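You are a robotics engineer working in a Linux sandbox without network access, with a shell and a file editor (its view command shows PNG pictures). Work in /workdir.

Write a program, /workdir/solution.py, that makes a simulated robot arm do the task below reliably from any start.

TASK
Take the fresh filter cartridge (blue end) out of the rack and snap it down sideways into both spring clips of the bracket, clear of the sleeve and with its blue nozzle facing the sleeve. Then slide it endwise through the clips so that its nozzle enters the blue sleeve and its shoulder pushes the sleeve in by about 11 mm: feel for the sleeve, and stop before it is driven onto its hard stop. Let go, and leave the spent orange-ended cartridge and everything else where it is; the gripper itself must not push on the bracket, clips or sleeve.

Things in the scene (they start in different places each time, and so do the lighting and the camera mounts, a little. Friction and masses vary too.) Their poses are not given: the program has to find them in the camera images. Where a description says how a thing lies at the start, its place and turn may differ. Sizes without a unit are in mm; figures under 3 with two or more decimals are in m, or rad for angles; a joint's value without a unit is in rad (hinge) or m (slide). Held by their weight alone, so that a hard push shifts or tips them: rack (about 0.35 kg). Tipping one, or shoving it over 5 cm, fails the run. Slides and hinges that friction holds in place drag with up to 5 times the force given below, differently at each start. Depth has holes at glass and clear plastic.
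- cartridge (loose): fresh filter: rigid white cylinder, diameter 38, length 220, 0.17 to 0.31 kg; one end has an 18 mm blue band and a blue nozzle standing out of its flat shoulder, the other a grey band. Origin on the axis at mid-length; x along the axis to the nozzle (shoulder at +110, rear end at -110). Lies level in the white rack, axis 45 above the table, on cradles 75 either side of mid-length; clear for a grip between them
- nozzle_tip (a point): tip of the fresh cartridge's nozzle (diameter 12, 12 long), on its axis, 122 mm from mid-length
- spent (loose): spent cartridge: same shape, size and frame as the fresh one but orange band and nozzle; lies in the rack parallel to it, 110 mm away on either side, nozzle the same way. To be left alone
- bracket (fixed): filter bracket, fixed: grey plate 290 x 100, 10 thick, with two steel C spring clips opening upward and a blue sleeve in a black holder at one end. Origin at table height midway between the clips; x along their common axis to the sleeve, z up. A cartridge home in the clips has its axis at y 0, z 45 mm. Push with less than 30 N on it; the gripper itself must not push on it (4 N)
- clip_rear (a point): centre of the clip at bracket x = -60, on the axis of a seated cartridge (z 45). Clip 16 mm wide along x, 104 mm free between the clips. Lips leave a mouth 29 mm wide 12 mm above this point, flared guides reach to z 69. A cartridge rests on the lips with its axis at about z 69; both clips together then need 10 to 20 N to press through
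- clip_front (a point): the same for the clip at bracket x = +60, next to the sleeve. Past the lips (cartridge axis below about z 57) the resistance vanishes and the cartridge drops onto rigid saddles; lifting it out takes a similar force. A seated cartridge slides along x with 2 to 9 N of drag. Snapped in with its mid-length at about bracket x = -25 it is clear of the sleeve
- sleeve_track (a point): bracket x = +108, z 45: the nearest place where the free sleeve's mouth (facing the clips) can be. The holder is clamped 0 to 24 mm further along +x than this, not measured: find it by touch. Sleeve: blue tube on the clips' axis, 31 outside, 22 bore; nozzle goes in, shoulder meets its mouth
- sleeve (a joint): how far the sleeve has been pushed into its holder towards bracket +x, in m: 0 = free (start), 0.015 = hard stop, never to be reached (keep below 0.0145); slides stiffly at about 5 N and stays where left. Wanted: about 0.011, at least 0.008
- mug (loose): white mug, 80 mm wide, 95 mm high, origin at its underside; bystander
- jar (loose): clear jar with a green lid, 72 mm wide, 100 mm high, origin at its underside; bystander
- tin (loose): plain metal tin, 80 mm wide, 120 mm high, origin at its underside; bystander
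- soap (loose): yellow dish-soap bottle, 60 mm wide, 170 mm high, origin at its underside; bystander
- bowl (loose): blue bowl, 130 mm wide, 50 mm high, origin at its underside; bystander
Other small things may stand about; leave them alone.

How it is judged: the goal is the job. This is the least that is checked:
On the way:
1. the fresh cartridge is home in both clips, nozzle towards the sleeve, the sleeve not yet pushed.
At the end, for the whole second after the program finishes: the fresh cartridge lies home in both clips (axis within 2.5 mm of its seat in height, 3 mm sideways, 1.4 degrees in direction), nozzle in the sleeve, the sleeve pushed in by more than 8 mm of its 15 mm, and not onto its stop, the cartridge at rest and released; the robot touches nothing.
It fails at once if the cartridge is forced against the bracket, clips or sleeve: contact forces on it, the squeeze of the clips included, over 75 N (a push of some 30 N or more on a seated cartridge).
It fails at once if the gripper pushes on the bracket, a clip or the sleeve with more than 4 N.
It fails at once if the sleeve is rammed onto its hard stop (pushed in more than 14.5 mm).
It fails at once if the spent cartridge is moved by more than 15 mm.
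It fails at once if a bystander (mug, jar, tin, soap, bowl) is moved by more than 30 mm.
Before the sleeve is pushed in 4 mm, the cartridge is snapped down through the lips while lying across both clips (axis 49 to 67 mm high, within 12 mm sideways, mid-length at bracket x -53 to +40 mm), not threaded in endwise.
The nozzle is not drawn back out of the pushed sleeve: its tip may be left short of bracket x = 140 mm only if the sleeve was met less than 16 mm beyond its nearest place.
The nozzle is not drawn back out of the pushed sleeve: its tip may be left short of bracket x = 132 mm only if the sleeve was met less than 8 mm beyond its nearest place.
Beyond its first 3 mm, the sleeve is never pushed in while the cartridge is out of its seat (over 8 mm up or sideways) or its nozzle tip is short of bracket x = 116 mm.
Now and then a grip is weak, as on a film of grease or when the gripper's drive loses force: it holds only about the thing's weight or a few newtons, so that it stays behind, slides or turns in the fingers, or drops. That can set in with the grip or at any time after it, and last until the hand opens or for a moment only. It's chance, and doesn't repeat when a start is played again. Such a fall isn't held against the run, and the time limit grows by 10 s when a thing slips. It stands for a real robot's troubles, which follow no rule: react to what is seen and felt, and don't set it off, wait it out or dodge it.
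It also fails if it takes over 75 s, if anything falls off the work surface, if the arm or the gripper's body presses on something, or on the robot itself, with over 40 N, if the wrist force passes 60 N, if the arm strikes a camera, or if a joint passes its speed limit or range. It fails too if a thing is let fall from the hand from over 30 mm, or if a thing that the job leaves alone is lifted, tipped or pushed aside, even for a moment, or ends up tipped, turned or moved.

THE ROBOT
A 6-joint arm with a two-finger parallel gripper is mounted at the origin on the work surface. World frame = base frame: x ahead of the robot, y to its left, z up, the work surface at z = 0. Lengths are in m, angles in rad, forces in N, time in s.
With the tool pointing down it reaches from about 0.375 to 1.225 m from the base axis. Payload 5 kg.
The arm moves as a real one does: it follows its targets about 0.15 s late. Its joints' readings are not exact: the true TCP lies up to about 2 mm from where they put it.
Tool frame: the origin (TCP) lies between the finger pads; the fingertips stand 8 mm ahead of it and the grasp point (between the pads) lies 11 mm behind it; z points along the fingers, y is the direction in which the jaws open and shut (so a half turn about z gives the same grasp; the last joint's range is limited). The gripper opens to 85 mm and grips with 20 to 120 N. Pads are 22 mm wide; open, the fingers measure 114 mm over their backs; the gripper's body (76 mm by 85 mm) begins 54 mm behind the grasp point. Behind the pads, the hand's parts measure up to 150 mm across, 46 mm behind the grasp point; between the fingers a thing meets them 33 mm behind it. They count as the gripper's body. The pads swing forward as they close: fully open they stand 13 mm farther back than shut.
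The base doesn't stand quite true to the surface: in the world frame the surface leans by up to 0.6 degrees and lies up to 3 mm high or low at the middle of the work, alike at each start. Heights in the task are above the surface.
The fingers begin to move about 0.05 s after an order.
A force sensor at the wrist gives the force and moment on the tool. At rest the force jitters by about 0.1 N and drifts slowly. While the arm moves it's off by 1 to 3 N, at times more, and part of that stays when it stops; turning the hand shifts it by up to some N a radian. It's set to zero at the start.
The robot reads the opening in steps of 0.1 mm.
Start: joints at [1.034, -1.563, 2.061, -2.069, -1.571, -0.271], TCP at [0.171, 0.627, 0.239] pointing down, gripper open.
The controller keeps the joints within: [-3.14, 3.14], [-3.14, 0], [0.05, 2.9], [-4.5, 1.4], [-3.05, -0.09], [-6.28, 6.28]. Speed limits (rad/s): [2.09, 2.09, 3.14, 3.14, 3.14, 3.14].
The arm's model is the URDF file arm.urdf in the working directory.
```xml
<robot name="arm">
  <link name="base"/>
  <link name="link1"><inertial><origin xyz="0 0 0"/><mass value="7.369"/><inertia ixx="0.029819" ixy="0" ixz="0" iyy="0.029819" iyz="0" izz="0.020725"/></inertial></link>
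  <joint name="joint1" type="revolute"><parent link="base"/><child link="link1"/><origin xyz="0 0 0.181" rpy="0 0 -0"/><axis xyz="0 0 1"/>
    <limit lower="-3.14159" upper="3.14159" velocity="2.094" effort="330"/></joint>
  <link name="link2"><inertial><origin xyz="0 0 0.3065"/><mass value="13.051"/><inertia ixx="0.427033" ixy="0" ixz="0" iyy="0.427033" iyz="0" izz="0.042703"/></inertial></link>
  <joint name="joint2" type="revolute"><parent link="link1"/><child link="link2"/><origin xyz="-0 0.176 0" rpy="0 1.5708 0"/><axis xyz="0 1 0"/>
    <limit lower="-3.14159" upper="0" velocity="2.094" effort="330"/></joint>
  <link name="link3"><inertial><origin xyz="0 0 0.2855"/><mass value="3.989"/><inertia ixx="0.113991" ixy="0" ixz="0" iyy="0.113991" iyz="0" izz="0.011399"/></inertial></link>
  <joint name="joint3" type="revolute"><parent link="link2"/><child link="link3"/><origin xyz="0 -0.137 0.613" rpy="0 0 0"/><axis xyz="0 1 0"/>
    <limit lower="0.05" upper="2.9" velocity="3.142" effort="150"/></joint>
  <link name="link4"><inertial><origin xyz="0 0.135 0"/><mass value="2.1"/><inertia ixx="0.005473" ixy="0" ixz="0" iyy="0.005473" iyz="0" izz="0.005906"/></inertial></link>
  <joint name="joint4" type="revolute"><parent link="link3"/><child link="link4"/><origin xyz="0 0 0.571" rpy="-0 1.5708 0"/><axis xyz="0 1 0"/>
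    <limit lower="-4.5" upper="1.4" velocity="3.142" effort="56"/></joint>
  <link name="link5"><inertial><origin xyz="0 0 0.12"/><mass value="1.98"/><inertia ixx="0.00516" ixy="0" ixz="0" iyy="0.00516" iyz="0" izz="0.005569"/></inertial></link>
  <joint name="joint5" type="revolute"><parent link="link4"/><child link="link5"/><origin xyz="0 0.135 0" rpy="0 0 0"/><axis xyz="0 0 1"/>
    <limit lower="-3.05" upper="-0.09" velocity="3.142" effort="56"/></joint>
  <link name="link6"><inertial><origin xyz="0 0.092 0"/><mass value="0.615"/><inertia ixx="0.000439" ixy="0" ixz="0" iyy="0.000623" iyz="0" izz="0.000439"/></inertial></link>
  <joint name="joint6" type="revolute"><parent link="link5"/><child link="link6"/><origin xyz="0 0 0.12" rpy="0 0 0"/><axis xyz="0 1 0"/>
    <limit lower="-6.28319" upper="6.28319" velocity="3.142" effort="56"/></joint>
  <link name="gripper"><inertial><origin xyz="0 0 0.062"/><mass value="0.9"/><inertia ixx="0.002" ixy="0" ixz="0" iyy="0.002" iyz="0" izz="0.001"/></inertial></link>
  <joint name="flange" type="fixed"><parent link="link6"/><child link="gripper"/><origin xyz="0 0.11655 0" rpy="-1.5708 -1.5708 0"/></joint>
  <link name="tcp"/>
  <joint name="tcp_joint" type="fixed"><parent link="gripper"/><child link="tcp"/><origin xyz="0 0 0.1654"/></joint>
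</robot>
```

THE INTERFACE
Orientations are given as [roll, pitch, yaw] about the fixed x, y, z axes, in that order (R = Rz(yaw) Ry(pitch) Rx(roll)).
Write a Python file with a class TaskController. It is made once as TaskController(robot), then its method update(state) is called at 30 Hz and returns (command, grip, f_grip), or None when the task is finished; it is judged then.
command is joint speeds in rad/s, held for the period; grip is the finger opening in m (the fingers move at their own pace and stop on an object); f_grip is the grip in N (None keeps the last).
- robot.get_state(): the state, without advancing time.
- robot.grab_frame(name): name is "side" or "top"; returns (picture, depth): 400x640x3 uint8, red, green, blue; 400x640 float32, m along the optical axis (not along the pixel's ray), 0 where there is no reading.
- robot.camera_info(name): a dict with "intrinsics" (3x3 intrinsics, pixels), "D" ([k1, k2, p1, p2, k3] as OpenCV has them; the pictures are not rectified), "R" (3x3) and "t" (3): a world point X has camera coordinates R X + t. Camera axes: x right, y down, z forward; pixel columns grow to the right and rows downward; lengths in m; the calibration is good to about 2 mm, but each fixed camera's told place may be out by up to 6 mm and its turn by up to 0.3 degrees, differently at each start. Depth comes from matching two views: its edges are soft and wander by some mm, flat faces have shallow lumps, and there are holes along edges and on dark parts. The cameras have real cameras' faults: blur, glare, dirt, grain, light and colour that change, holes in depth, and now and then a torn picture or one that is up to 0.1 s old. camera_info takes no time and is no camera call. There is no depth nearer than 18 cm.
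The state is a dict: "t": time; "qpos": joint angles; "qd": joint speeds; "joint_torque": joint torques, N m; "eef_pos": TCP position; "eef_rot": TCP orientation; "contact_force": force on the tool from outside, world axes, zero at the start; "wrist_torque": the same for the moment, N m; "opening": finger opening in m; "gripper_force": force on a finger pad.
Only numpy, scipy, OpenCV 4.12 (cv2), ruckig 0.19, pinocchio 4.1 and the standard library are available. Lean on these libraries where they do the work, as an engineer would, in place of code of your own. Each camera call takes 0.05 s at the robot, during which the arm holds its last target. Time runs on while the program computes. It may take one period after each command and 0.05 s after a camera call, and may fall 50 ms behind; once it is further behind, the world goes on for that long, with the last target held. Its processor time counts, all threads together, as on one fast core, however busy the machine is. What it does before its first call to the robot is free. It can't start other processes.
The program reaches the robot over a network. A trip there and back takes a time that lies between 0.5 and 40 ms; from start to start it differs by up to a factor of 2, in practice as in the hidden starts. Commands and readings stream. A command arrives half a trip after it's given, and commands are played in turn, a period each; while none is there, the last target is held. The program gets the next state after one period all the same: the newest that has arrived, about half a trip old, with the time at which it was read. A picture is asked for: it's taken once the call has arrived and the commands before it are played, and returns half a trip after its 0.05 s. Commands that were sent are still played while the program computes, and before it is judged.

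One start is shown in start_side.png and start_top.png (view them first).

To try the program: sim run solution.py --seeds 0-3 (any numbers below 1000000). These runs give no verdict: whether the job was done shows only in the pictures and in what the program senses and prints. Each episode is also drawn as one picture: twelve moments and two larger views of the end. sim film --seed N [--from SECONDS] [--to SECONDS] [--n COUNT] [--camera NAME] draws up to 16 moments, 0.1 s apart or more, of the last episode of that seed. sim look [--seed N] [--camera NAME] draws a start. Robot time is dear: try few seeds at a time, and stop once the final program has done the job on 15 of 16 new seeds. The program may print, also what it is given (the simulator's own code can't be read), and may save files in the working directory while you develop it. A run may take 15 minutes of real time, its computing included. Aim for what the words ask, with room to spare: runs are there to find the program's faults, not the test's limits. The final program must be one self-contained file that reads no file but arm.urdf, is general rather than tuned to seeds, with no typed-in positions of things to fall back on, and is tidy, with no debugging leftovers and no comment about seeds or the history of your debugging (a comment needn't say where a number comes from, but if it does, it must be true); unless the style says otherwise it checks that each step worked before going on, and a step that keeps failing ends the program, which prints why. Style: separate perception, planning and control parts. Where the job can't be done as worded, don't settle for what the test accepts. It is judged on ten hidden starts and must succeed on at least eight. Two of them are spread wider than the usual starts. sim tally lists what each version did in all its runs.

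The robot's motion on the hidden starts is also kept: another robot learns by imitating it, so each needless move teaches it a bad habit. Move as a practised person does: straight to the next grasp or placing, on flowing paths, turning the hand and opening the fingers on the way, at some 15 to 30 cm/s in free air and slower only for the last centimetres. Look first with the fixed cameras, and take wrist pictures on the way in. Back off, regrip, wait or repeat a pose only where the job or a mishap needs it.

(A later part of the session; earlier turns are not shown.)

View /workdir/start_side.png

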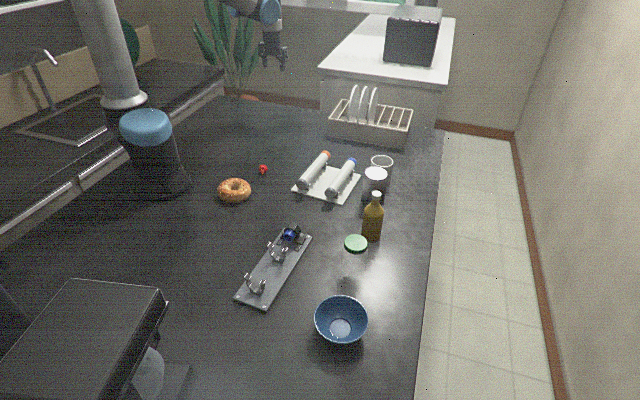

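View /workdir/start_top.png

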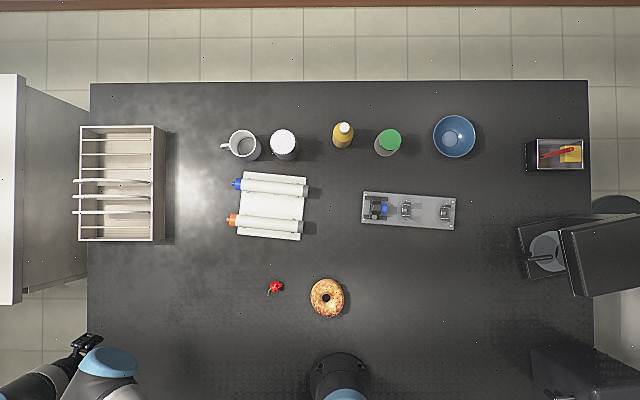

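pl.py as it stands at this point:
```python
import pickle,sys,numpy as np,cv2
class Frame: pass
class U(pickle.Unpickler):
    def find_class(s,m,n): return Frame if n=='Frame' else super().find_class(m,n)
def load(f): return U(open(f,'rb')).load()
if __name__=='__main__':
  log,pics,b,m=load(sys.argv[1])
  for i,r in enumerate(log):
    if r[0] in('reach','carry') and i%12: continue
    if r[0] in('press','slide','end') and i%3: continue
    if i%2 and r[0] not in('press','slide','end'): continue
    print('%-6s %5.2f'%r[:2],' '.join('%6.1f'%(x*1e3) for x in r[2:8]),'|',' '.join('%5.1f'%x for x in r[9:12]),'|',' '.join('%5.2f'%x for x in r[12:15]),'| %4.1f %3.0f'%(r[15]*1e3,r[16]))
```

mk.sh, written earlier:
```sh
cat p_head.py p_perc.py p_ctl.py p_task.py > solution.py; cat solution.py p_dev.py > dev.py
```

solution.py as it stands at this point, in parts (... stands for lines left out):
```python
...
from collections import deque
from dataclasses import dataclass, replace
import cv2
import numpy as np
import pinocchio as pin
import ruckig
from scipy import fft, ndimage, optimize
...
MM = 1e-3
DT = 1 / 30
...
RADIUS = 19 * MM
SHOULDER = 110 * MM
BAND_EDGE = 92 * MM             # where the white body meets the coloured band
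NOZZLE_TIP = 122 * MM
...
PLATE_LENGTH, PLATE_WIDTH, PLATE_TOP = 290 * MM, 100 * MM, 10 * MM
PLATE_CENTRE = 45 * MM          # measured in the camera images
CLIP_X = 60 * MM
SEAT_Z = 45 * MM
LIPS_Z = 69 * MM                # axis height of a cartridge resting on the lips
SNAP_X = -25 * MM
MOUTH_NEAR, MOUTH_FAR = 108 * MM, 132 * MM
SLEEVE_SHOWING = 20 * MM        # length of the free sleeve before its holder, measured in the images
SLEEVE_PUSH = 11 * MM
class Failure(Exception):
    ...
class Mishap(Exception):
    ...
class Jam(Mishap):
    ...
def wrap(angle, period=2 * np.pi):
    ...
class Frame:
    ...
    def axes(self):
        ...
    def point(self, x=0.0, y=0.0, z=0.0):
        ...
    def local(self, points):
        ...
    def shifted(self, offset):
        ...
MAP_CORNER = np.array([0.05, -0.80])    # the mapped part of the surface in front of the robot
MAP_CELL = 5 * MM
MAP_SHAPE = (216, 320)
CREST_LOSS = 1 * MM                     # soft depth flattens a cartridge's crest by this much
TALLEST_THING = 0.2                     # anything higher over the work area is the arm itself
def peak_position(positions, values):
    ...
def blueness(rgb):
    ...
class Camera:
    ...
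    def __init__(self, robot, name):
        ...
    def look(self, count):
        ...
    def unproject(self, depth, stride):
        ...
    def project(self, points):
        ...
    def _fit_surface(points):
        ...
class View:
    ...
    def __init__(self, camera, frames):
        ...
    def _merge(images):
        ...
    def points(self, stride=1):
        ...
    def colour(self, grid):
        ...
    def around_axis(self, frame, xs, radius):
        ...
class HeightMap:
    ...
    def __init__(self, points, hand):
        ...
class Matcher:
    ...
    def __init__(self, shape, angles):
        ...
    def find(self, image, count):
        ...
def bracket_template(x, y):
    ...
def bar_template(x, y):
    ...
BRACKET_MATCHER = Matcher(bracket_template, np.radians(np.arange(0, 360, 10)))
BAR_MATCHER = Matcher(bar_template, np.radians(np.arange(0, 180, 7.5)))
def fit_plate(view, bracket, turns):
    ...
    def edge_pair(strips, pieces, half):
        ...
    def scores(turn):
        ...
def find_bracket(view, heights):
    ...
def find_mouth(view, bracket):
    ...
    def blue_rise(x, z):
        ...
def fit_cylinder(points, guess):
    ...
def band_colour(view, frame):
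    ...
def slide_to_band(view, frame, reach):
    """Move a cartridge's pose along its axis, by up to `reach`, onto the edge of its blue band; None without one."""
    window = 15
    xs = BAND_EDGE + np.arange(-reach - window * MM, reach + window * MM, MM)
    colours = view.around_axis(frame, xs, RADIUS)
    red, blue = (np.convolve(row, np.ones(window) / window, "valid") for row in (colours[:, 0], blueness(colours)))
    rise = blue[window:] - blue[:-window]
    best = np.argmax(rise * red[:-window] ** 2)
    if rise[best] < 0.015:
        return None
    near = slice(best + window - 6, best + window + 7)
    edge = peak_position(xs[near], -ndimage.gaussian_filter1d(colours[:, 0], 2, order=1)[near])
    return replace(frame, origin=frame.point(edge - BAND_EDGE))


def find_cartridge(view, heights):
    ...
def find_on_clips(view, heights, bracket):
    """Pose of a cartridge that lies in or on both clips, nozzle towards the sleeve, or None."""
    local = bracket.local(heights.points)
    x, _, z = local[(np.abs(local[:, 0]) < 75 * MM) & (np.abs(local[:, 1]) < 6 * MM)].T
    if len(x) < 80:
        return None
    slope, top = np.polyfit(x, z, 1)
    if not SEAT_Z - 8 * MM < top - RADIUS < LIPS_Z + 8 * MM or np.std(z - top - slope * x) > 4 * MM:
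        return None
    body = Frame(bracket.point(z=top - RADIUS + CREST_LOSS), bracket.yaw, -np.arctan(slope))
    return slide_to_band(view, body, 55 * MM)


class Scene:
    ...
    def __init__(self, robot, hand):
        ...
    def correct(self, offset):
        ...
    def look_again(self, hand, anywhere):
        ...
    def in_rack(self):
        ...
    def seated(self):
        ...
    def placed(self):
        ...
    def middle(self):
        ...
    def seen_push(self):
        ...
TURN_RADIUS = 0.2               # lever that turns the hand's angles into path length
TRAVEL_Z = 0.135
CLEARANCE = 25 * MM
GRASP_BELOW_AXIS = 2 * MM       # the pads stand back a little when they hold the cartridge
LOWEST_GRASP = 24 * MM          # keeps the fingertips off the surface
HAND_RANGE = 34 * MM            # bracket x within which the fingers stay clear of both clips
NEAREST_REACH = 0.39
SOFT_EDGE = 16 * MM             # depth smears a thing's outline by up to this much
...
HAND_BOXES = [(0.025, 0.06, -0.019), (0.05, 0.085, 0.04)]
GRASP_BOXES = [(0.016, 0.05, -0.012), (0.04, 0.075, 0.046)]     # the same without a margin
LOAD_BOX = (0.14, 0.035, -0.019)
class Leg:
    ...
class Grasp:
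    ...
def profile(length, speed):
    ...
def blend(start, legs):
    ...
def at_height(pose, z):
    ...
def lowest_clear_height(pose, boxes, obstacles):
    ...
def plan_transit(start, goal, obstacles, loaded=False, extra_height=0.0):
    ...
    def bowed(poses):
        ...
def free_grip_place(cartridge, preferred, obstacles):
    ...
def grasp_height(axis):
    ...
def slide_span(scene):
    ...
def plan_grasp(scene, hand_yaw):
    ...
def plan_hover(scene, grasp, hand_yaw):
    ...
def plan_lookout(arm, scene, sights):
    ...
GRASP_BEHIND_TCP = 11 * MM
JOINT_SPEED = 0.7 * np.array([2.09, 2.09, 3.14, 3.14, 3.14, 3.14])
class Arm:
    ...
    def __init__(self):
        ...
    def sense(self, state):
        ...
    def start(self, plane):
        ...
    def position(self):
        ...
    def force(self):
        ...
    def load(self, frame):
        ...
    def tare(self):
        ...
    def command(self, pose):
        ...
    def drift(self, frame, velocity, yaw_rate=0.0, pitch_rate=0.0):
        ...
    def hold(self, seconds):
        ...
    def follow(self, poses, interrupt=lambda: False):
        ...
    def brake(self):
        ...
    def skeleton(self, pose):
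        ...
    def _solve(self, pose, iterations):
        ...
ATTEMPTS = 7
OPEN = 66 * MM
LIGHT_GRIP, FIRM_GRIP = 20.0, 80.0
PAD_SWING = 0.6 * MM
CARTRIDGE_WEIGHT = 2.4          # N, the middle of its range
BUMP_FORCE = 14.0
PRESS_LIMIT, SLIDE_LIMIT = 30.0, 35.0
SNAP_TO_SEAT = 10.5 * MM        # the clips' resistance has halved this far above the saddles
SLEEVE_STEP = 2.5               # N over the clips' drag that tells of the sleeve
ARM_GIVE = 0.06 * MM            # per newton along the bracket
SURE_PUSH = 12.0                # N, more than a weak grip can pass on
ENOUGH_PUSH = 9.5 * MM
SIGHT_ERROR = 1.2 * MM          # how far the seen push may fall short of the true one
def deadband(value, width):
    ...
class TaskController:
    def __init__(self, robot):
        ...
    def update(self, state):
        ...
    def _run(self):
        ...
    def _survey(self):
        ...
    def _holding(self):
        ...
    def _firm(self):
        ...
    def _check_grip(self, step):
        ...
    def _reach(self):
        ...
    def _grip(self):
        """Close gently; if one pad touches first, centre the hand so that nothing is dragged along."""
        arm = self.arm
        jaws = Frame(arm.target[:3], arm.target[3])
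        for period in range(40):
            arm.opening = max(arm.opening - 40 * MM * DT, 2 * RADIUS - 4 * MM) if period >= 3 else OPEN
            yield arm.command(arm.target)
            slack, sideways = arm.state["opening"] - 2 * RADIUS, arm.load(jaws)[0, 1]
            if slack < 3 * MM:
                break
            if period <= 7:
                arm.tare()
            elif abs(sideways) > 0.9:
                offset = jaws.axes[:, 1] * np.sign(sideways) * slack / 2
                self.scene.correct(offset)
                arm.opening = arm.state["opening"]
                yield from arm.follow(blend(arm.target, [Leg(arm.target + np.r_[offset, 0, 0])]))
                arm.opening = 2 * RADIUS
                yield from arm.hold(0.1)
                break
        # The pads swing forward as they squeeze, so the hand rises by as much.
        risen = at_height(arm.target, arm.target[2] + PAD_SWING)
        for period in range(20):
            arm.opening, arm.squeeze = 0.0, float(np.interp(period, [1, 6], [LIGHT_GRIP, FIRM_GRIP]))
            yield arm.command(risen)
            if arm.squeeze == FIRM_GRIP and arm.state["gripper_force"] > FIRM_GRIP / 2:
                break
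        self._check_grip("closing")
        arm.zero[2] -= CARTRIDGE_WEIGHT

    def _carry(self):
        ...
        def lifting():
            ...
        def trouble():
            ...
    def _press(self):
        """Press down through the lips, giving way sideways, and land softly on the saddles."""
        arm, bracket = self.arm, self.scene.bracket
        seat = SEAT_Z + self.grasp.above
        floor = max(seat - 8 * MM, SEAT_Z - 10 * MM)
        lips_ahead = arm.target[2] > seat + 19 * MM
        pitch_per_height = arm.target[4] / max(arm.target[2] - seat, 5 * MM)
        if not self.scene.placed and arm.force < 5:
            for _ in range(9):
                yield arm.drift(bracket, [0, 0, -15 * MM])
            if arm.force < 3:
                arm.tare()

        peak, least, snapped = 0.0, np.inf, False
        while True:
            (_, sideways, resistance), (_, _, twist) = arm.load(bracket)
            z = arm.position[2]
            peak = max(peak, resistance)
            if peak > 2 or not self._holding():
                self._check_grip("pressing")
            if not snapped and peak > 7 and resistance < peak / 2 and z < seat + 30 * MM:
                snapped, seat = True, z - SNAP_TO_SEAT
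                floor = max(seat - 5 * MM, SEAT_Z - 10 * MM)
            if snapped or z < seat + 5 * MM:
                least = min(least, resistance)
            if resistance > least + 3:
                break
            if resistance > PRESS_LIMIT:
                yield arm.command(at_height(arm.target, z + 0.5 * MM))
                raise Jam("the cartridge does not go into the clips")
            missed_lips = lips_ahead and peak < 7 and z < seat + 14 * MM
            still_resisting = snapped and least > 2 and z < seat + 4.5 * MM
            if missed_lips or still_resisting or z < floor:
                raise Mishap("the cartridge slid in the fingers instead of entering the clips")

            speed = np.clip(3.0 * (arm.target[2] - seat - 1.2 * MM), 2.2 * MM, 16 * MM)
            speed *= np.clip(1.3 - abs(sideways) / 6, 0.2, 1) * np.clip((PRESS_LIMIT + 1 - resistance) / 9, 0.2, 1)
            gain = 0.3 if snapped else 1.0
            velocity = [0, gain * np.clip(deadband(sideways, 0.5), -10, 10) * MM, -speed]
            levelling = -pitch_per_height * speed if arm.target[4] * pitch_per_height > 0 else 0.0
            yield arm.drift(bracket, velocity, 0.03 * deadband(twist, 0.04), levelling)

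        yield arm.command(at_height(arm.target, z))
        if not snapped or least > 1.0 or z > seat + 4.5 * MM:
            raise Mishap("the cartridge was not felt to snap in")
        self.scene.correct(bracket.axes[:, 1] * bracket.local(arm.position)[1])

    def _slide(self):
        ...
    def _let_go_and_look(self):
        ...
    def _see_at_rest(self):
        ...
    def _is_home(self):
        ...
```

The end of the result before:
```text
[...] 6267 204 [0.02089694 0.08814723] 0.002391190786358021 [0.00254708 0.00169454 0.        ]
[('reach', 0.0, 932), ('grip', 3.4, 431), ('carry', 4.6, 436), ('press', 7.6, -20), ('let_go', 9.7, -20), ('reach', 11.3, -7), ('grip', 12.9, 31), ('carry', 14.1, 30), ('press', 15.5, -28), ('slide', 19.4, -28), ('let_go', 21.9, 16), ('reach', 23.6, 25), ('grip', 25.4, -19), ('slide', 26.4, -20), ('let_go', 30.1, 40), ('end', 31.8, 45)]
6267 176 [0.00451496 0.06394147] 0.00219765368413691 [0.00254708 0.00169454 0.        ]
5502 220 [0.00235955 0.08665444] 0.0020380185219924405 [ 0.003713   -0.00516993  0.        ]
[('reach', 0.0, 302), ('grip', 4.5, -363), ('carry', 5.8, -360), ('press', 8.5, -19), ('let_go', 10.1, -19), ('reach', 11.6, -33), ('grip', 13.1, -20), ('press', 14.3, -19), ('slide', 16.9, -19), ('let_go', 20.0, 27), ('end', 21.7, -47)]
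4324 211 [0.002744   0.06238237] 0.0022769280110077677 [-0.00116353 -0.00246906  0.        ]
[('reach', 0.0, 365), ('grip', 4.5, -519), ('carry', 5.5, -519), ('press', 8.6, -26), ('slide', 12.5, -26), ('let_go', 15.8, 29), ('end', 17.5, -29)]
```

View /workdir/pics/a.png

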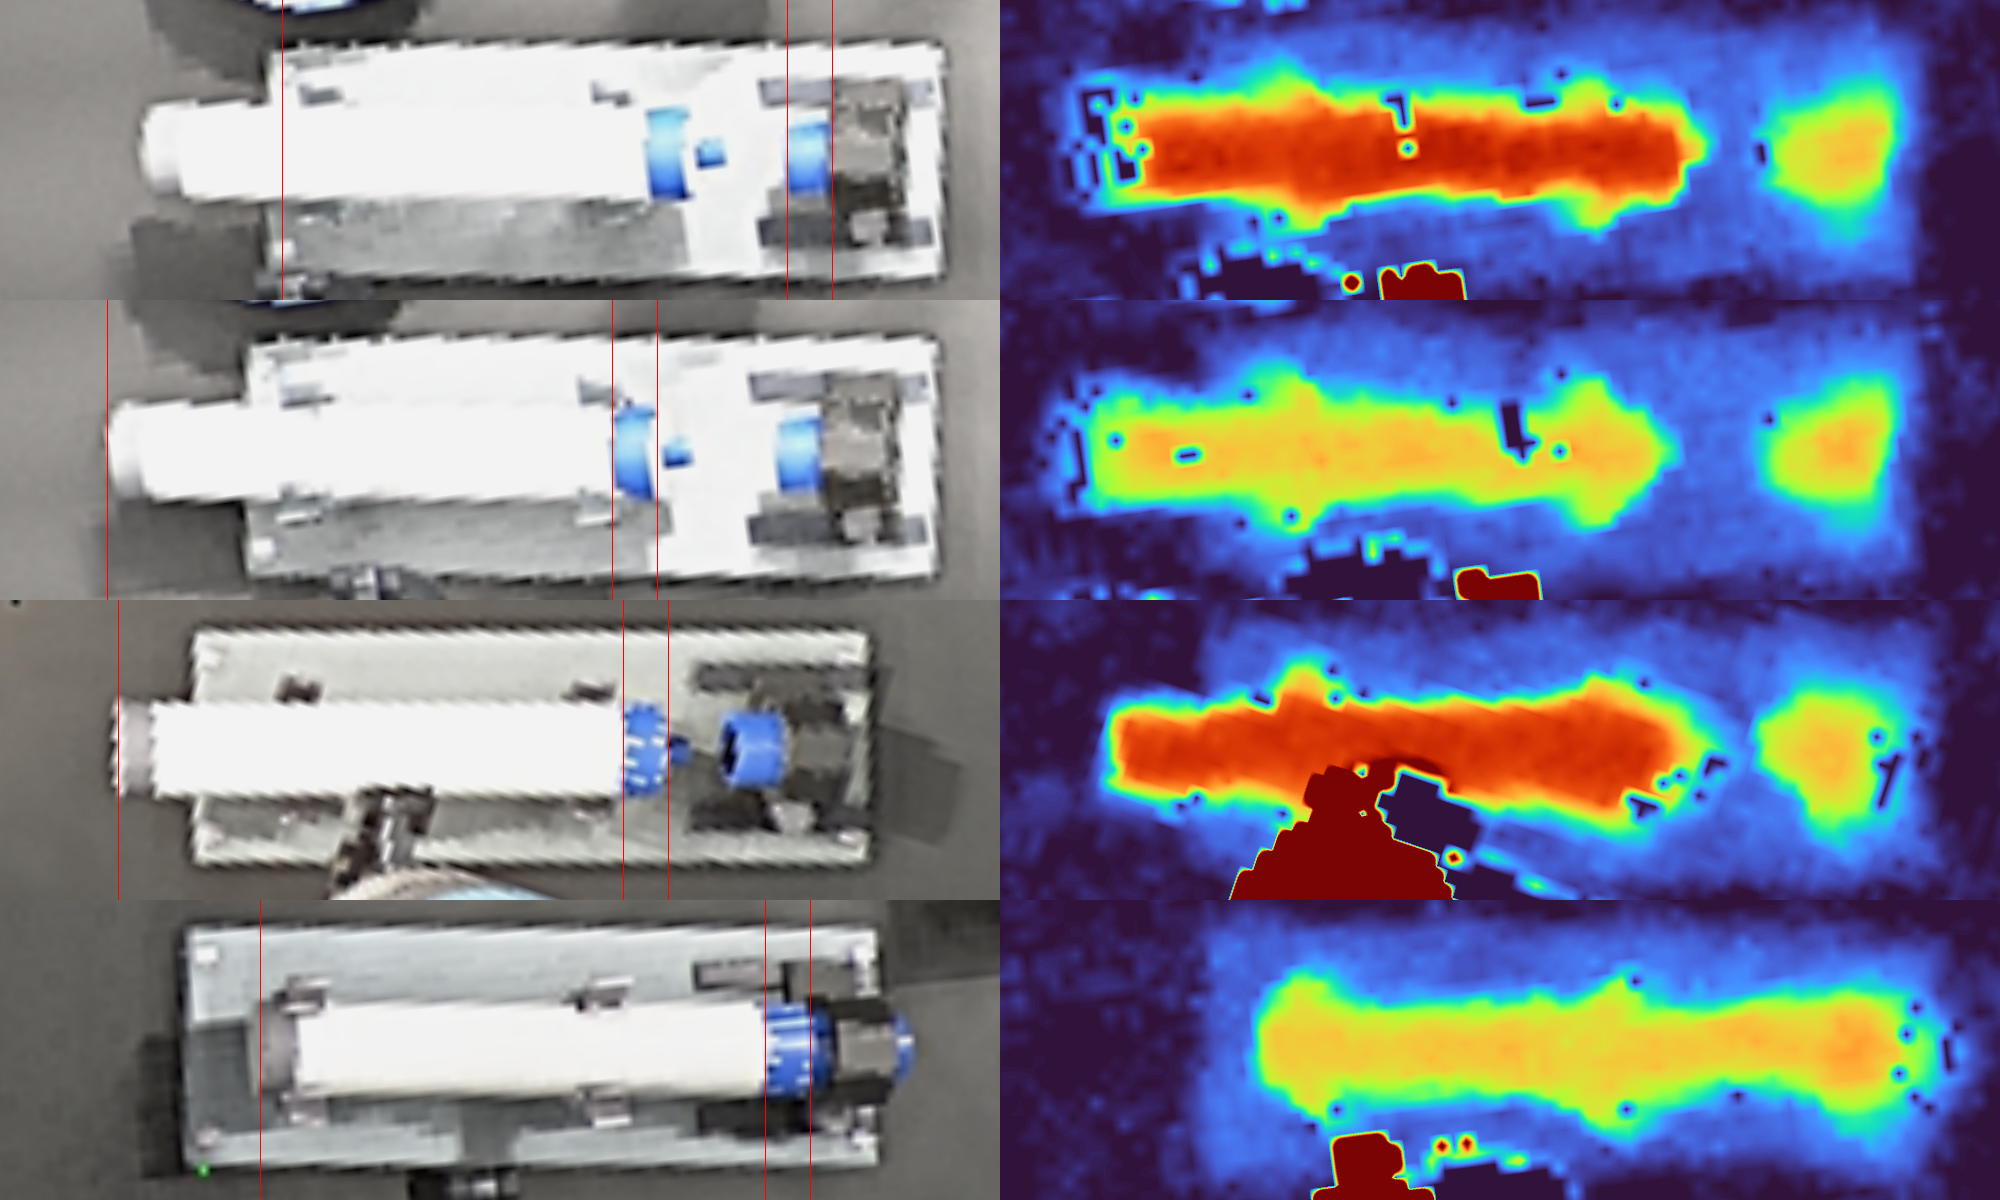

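```bash
cd /workdir; python3 - <<'E'
def rep(s,a,b):
    assert a in s,a
    return s.replace(a,b)
s=open('p_perc.py').read()
s=rep(s,'''    best = np.argmax(rise * red[:-window] ** 2)
''','''    white_to_blue = rise * red[:-window] ** 2
    # The first strong change is the band's; the sleeve may make a second one.
    first = np.argmax(white_to_blue > 0.4 * white_to_blue.max())
    best = first + np.argmax(white_to_blue[first:first + 20])
''')
s=rep(s,"(np.abs(local[:, 0]) < 75 * MM)","(np.abs(local[:, 0]) < CLIP_X)")
s=rep(s,'''    slope, top = np.polyfit(x, z, 1)
    if not SEAT_Z - 8 * MM < top - RADIUS < LIPS_Z + 8 * MM or np.std(z - top - slope * x) > 4 * MM:
''','''    top, slope = optimize.least_squares(lambda p: p[0] + p[1] * x - z, [np.median(z), 0.0], loss="soft_l1",
                                        f_scale=2 * MM, max_nfev=15).x
    straight = np.percentile(np.abs(top + slope * x - z), 85) < 6 * MM
    if not straight or not SEAT_Z - 8 * MM < top - RADIUS < LIPS_Z + 8 * MM:
''')
open('p_perc.py','w').write(s)
s=open('p_task.py').read()
s=rep(s,"        peak, least, snapped = 0.0, np.inf, False\n","        most, peak, least, touched, snapped = 0.0, 0.0, np.inf, arm.position[2], False\n")
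s=rep(s,'''            peak = max(peak, resistance)
            if peak > 2 or not self._holding():
                self._check_grip("pressing")
            if not snapped and peak > 7 and resistance < peak / 2 and z < seat + 30 * MM:
''','''            most = max(most, resistance)
            if most < 2:
                touched = z
            if most >= 2 or not self._holding():
                self._check_grip("pressing")
            # Meeting a guide off centre also gives a rise and a fall, but higher up than the lips' own.
            if z < touched - 6 * MM:
                peak = max(peak, resistance)
            if not snapped and peak > 7 and resistance < peak / 2 and z < min(touched - 12 * MM, seat + 22 * MM):
''')
s=rep(s,"lips_ahead and peak < 7","lips_ahead and most < 7")
open('p_task.py','w').write(s)
E
sh mk.sh; awk 'length>120' solution.py
python3 - <<'E'
exec(open('t3.py').read().split('ims=[]')[0])
import old_sol
from pl import load
H0=np.array([.17,.63,.25])
print(np.array([np.linalg.norm(Scene(Rb(f),H0).cartridge.origin-old_sol.Scene(Rb(f),H0).cartridge.origin) for f in sorted(glob.glob('data/cap*'))])*1e3)
class R2:
    def __init__(s,d): s.d=d;s.fr=list(d['fr'])
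    def camera_info(s,n): return s.d['info'][n]
    def grab_frame(s,n): return s.fr.pop(0)[1]
for f in sorted(glob.glob('data/log_*')):
    d=load(f)[1]
    if 'fr' not in d: continue
    sc=Scene(R2(d),H0);o=[]
    for k in range(1,len(d['fr'])-2,3):
        fr=d['fr'][:3] if k==1 else d['fr'][k:k+3]
        v=View(sc.top,[x[1] for x in fr]);c=find_on_clips(v,HeightMap(v.points(),np.array([0,0,1.])),sc.bracket)
        o.append('-' if c is None else 'z%.0f p%.0f s%.1f'%(c.origin[2]*1e3,np.degrees(c.pitch),(sc.bracket.local(c.origin)[0]+.11-sc.mouth)*1e3))
    print(f[9:13],o)
E
for s in 3005 3009; do sim run dev.py --seeds $s | grep -v -e drawn -e printed; done
```

```text
[0. 0. 0. 0. 0. 0. 0. 0. 0. 0. 0. 0. 0. 0. 0. 0. 0. 0. 0. 0. 0. 0. 0. 0.
 0. 0. 0. 0. 0.]
4324 ['-', 'z44 p1 s9.7']
4402 ['-', '-', '-', 'z45 p0 s10.7']
4409 ['-', 'z45 p0 s4.2', 'z46 p-1 s3.9', 'z45 p0 s11.0']
4508 ['-', 'z69 p1 s-43.5', 'z68 p1 s-43.6', 'z69 p1 s-44.1', 'z43 p2 s9.9']
4557 ['-', 'z52 p-11 s-37.2', 'z44 p1 s-37.5', 'z44 p-0 s11.1']
4596 ['-', 'z45 p-0 s10.7']
4628 ['-', '-', '-', '-', '-']
4638 ['-', '-', '-', '-', 'z44 p0 s10.4']
5013 ['-', 'z57 p-11 s-16.5', 'z46 p-2 s-16.9', 'z45 p-1 s11.0']
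5067 ['-', '-', '-', '-', 'z44 p2 s10.4']
5245 ['-', 'z44 p0 s-13.6', 'z44 p-1 s11.3']
5357 ['-', 'z44 p0 s10.6']
5502 ['-', 'z69 p-0 s-33.6', 'z44 p0 s12.0']
5611 ['-', 'z46 p-1 s10.9']
5892 ['-', 'z44 p0 s11.5']
5933 ['-', '-', '-', 'z44 p-1 s-8.4', 'z44 p-0 s10.7']
6267 ['-', 'z70 p-1 s-33.2', 'z46 p0 s-47.2', 'z45 p1 s10.7']
seed 3005: ran (18.03 s, 0.1 s of it while the program computed)
  peaks (forces smoothed over 0.04 s; joint_speed as a share of its limit): {'wrist_N': 16.94, 'joint_speed': 0.31}
      look t=16.6 on_clips True z 45.6 pitch -0.5 felt 10.7 seen 10.7 mouth 130.1
    Done: sleeve in 10.7 mm; the picture shows 10.7 mm.
      log 6267 gripshift 7.8 press Fz 17.7/-4.1 Fy 8.2 dy -7.6 dyaw -0.35 seat 42.9 | land 4.3 push 15.0 Fy 2.7 x -19.6..25.1
1 run
seed 3009: ran (19.02 s, 0.08 s of it while the program computed)
  peaks (forces smoothed over 0.04 s; joint_speed as a share of its limit): {'wrist_N': 20.09, 'joint_speed': 0.36}
      look t=17.6 on_clips True z 44.6 pitch -0.3 felt 10.8 seen 11.9 mouth 121.2
    Done: sleeve in 10.8 mm; the picture shows 11.9 mm.
      log 5502 gripshift 4.2 press Fz 20.9/-3.1 Fy 9.7 dy 5.1 dyaw -0.42 seat 43.0 | land 8.8 push 18.1 Fy 2.3 x -19.1..27.4
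1 run
```

```bash
cd /workdir; sed -i 's|self.scene.correct(offset)$|self.scene.correct(0.7 * offset)    # the rest is put down to soft depth, not to the cameras|' p_task.py; sh mk.sh; awk 'length>120' solution.py; sim run solution.py --seeds 4000-4007 | grep -v -e drawn -e printed;  sim run solution.py --seeds 4008-4015 | grep -v -e drawn -e printed
python3 - <<'E'
import glob,cv2,numpy as np
ims=[]
for s in range(4000,4016):
    im=cv2.imread(glob.glob(f'pics/film_*_{s}.png')[0]); a=im[780:1060,100:540].copy(); b=cv2.resize(im[40:225,60:240],(272,280)); e=cv2.resize(im[490:675,960:1140],(272,280))
    cv2.putText(a,str(s),(5,20),0,.7,(0,255,255),2); ims.append(np.hstack([b,e,a]))
for k in (0,1): cv2.imwrite(f'pics/ends{k}.png',np.vstack([np.hstack(ims[i:i+2]) for i in range(8*k,8*k+8,2)]))
E
```

View /workdir/pics/ends0.png

View /workdir/pics/ends1.png

```text
seed 4000: ran (17.48 s, 0.1 s of it while the program computed)
  peaks (forces smoothed over 0.04 s; joint_speed as a share of its limit): {'wrist_N': 17.16, 'joint_speed': 0.31}
    Done: sleeve in 10.7 mm; the picture shows 12.3 mm.
seed 4001: ran (16.74 s, 0.08 s of it while the program computed)
  peaks (forces smoothed over 0.04 s; joint_speed as a share of its limit): {'wrist_N': 15.87, 'joint_speed': 0.31}
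    Done: sleeve in 10.8 mm; the picture shows 11.2 mm.
seed 4002: ran (17.22 s, 0.09 s of it while the program computed)
  peaks (forces smoothed over 0.04 s; joint_speed as a share of its limit): {'wrist_N': 13.63, 'joint_speed': 0.3}
    Done: sleeve in 10.7 mm; the picture shows 11.3 mm.
seed 4003: ran (19.11 s, 0.09 s of it while the program computed)
  peaks (forces smoothed over 0.04 s; joint_speed as a share of its limit): {'wrist_N': 14.18, 'joint_speed': 0.34}
    Done: sleeve in 10.8 mm; the picture shows 11.1 mm.
seed 4004: ran (17.96 s, 0.08 s of it while the program computed)
  peaks (forces smoothed over 0.04 s; joint_speed as a share of its limit): {'wrist_N': 17.13, 'joint_speed': 0.37}
    Done: sleeve in 10.7 mm; the picture shows 10.9 mm.
seed 4005: ran (17.31 s, 0.11 s of it while the program computed)
  peaks (forces smoothed over 0.04 s; joint_speed as a share of its limit): {'wrist_N': 20.41, 'joint_speed': 0.34}
    Done: sleeve in 10.8 mm; the picture shows 10.0 mm.
seed 4006: ran (17.66 s, 0.08 s of it while the program computed)
  peaks (forces smoothed over 0.04 s; joint_speed as a share of its limit): {'wrist_N': 15.93, 'joint_speed': 0.3}
    Done: sleeve in 10.7 mm; the picture shows 10.7 mm.
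seed 4007: ran (17.17 s, 0.08 s of it while the program computed)
  peaks (forces smoothed over 0.04 s; joint_speed as a share of its limit): {'wrist_N': 15.27, 'joint_speed': 0.3}
    Done: sleeve in 10.7 mm; the picture shows 11.3 mm.
8 run
seed 4008: ran (17.42 s, 0.09 s of it while the program computed)
  peaks (forces smoothed over 0.04 s; joint_speed as a share of its limit): {'wrist_N': 16.11, 'joint_speed': 0.34}
    Done: sleeve in 10.8 mm; the picture shows 11.6 mm.
seed 4009: ran (16.97 s, 0.08 s of it while the program computed)
  peaks (forces smoothed over 0.04 s; joint_speed as a share of its limit): {'wrist_N': 15.45, 'joint_speed': 0.33}
    Done: sleeve in 10.7 mm; the picture shows 11.7 mm.
seed 4010: ran (17.3 s, 0.09 s of it while the program computed)
  peaks (forces smoothed over 0.04 s; joint_speed as a share of its limit): {'wrist_N': 15.66, 'joint_speed': 0.31}
    Done: sleeve in 10.7 mm; the picture shows 10.3 mm.
seed 4011: ran (19.98 s, 0.07 s of it while the program computed)
  peaks (forces smoothed over 0.04 s; joint_speed as a share of its limit): {'wrist_N': 16.15, 'joint_speed': 0.32}
    Done: sleeve in 10.7 mm; the picture shows 10.3 mm.
seed 4012: ran (18.22 s, 0.09 s of it while the program computed)
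  peaks (forces smoothed over 0.04 s; joint_speed as a share of its limit): {'wrist_N': 20.52, 'joint_speed': 0.31}
    Done: sleeve in 10.7 mm; the picture shows 10.4 mm.
seed 4013: ran (17.48 s, 0.08 s of it while the program computed)
  peaks (forces smoothed over 0.04 s; joint_speed as a share of its limit): {'wrist_N': 15.93, 'joint_speed': 0.28}
    Done: sleeve in 10.7 mm; the picture shows 10.9 mm.
seed 4014: ran (19.32 s, 0.1 s of it while the program computed)
  peaks (forces smoothed over 0.04 s; joint_speed as a share of its limit): {'wrist_N': 16.19, 'joint_speed': 0.41}
    Done: sleeve in 10.8 mm; the picture shows 10.6 mm.
seed 4015: ran (19.02 s, 0.08 s of it while the program computed)
  peaks (forces smoothed over 0.04 s; joint_speed as a share of its limit): {'wrist_N': 15.52, 'joint_speed': 0.42}
    Done: sleeve in 10.8 mm; the picture shows 9.7 mm.
8 run
```

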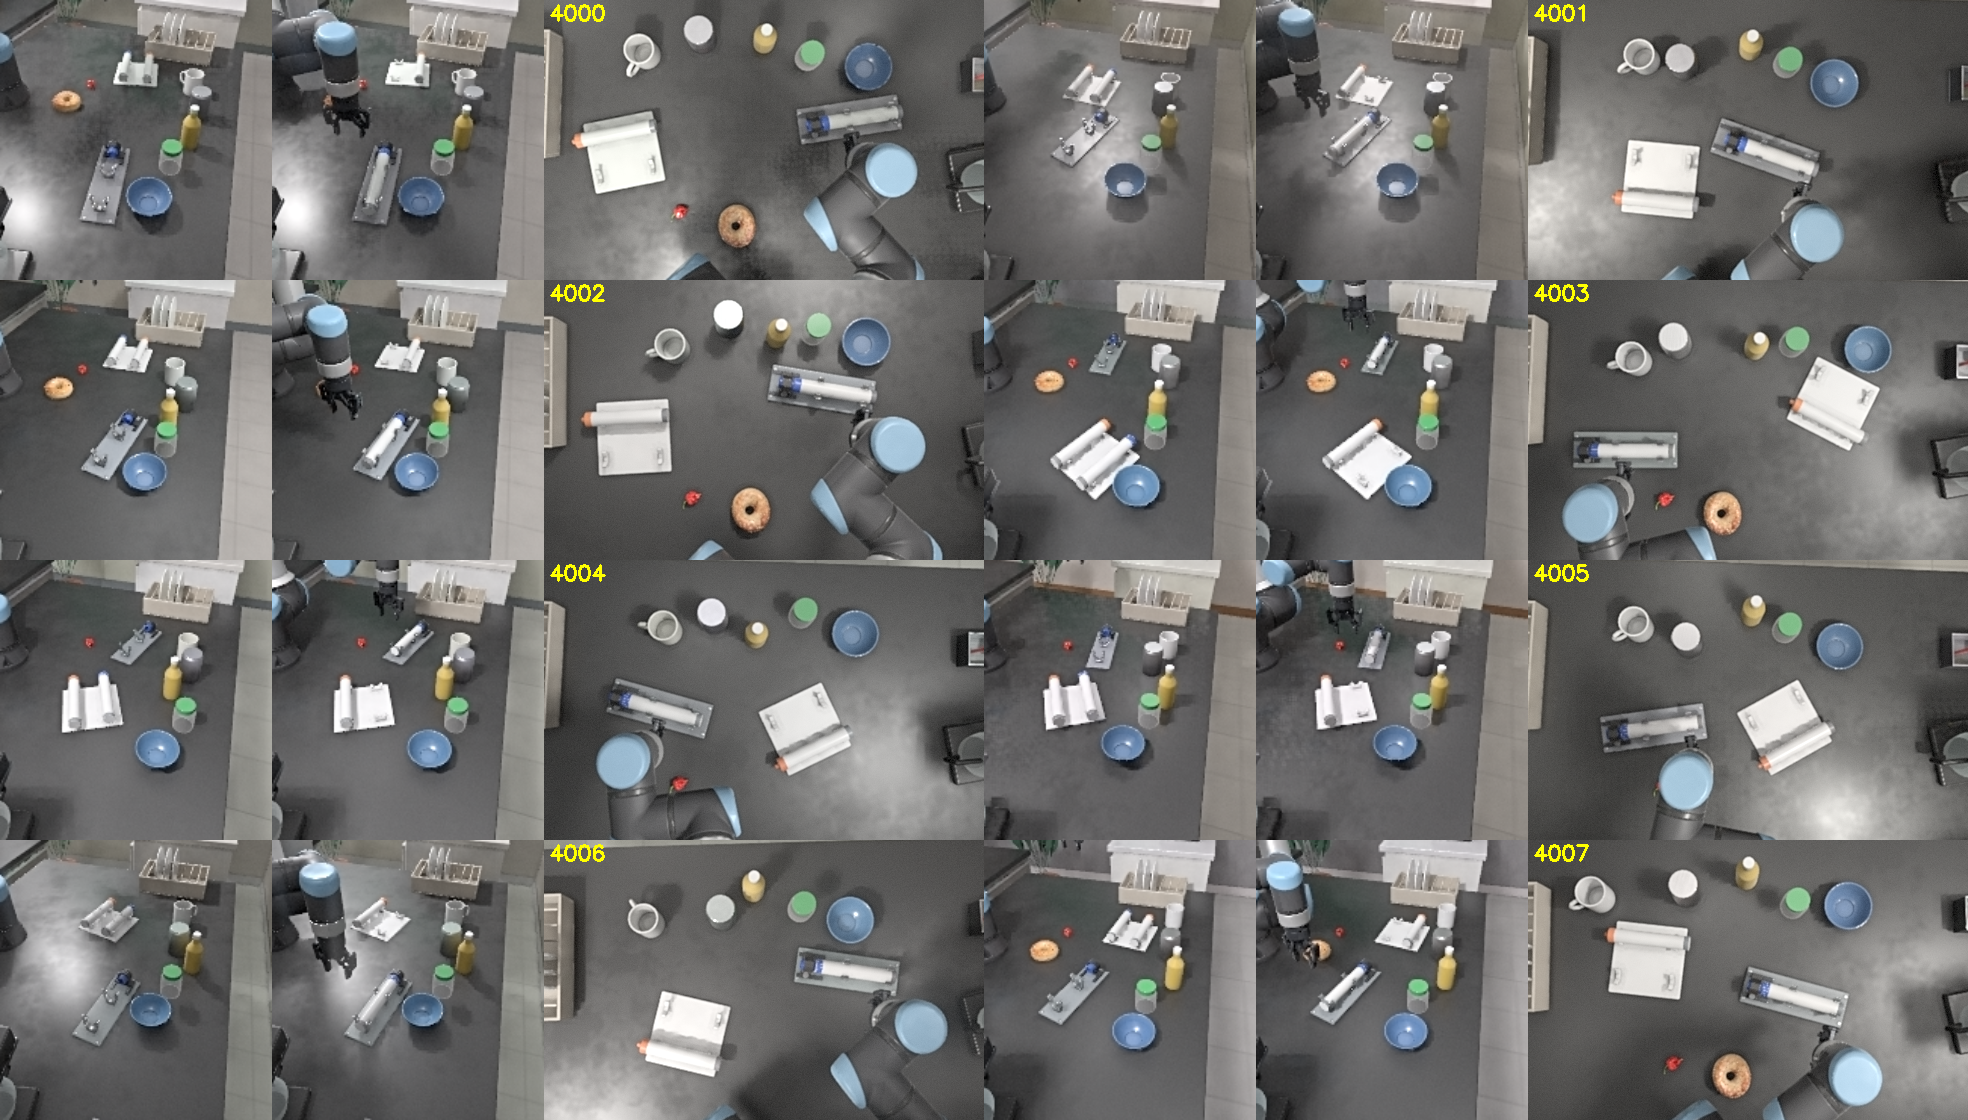

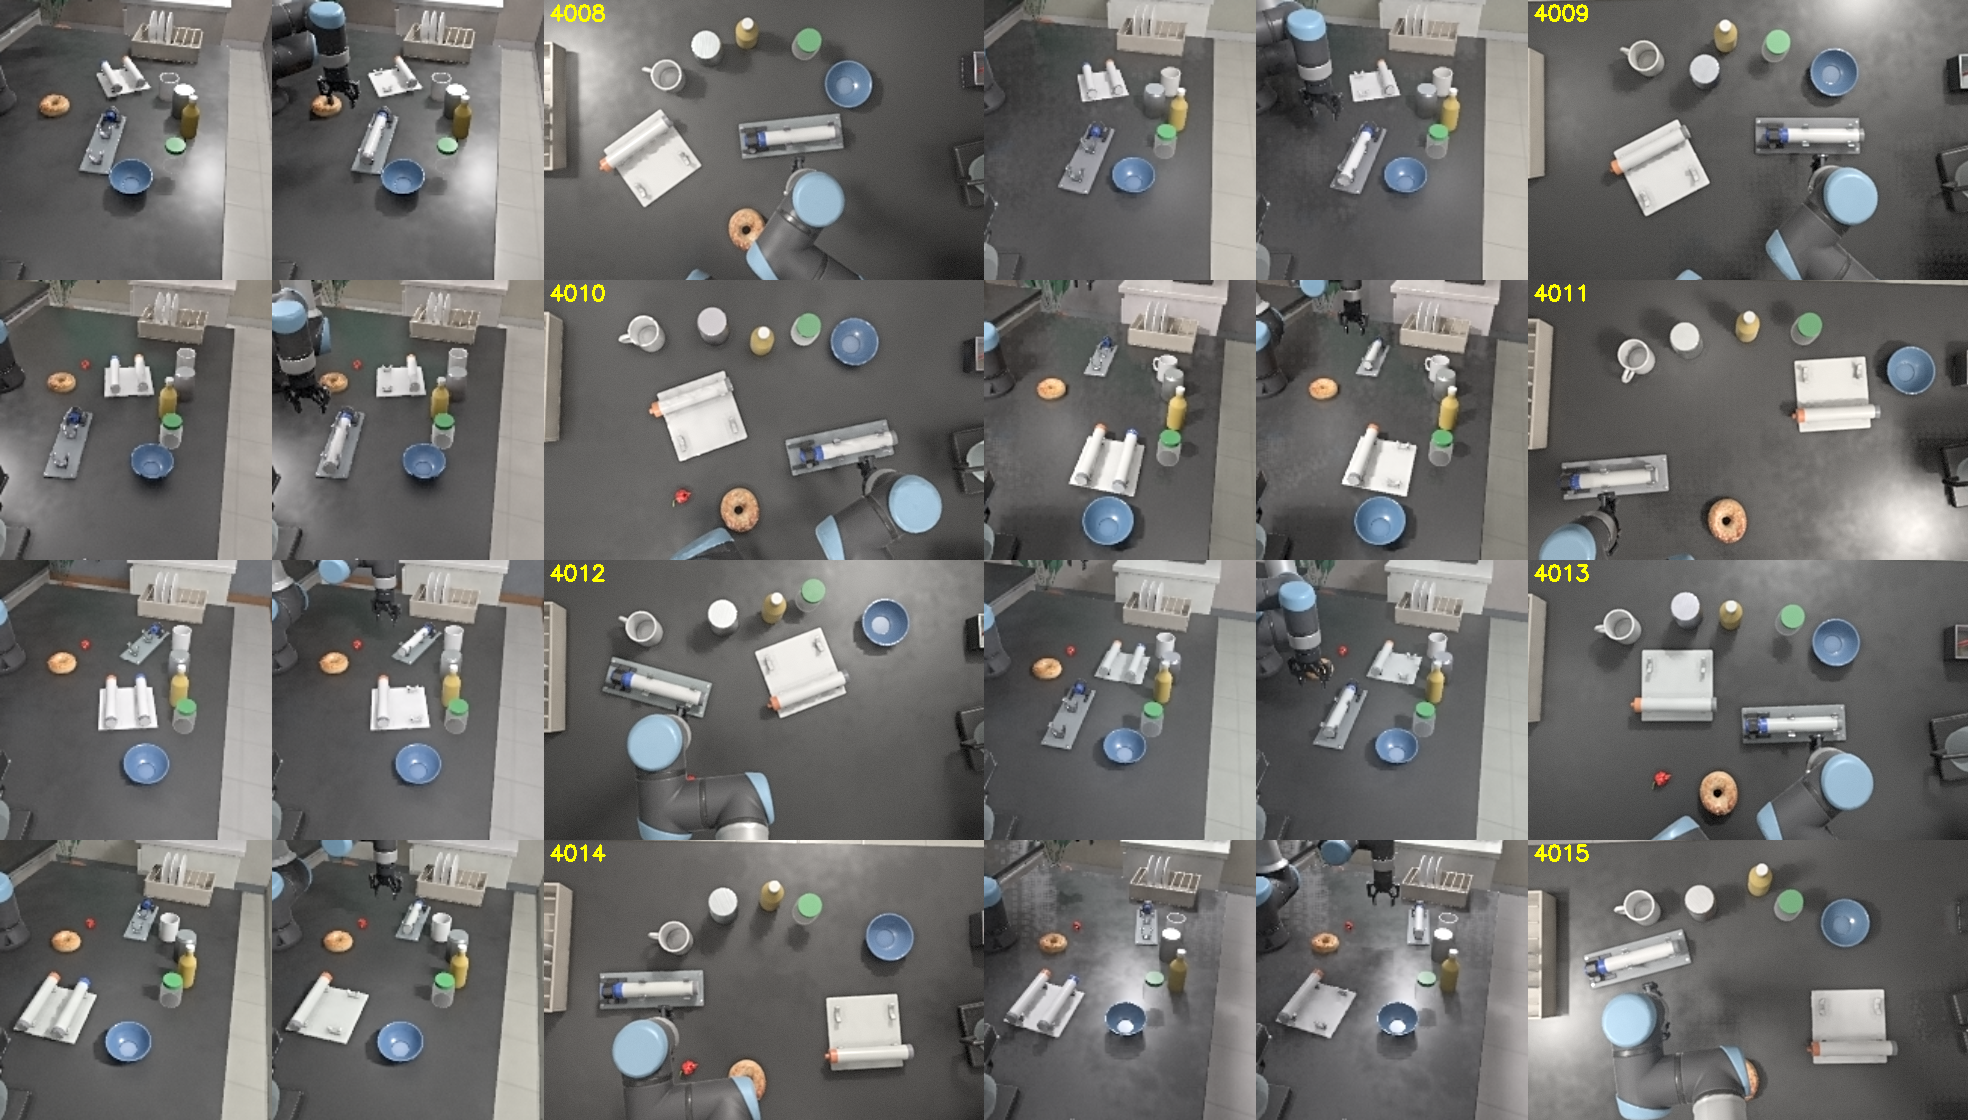

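```bash
cd /workdir; mkdir -p dev; mv p_*.py t?.py v*.py f?.py f.sh dev.py dev0.py cap.py pl.py seg.py old_sol.py final16.py mk.sh data dev/; grep -nE "seed|DBG|pickle|open\(|print\(" solution.py; python3 -c "import solution"; wc -l solution.py; sim tally | tail -25; ls
```

```text
750:            print(f"Stopped: {reason}.")
769:                print(f"Mishap: {reason}.")
773:                print(f"Done: sleeve in {self.pushed / MM:.1f} mm; the picture shows {scene.seen_push / MM:.1f} mm.")
1012 solution.py
versions 1-5: 16 runs
version 6, fc.py: 1 runs, on seeds 8; peak wrist force 22 N, highest fall 0 mm, largest shift of a thing to be left alone 0 mm
version 7, cap.py: 21 runs, on seeds 100-119,2009; peak wrist force 0 N, highest fall 0 mm, largest shift of a thing to be left alone 0 mm
version 8, fa.py: 2 runs, on seeds 9-10; peak wrist force 17 N, highest fall 97 mm, largest shift of a thing to be left alone 64 mm
version 9, fb.py: 2 runs, on seeds 11-12; peak wrist force 16 N, highest fall 43 mm, largest shift of a thing to be left alone 1 mm
version 10, fc.py: 1 runs, on seeds 13; peak wrist force 14 N, highest fall 0 mm, largest shift of a thing to be left alone 3 mm
version 11, solution.py: 16 runs, on seeds 2000-2015; peak wrist force 41 N, highest fall 4 mm, largest shift of a thing to be left alone 530 mm
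version 12, fa.py: 2 runs, on seeds 9,14; peak wrist force 16 N, highest fall 96 mm, largest shift of a thing to be left alone 51 mm
version 13, dev.py: 1 runs, on seeds 2009; peak wrist force 16 N, highest fall 0 mm, largest shift of a thing to be left alone 1 mm
version 14, solution.py: 16 runs, on seeds 3000-3015; peak wrist force 20 N, highest fall 0 mm, largest shift of a thing to be left alone 2 mm
version 15, dev.py: 3 runs, on seeds 3003,3005,3009; peak wrist force 20 N, highest fall 0 mm, largest shift of a thing to be left alone 1 mm
version 16, dev.py: 2 runs, on seeds 3005,3009; peak wrist force 20 N, highest fall 0 mm, largest shift of a thing to be left alone 1 mm
version 17, solution.py as it stands: 16 runs, on seeds 4000-4015; peak wrist force 20 N, highest fall 0 mm, largest shift of a thing to be left alone 2 mm
arm.urdf
dev
pics
solution.py
start_side.png
start_top.png
```

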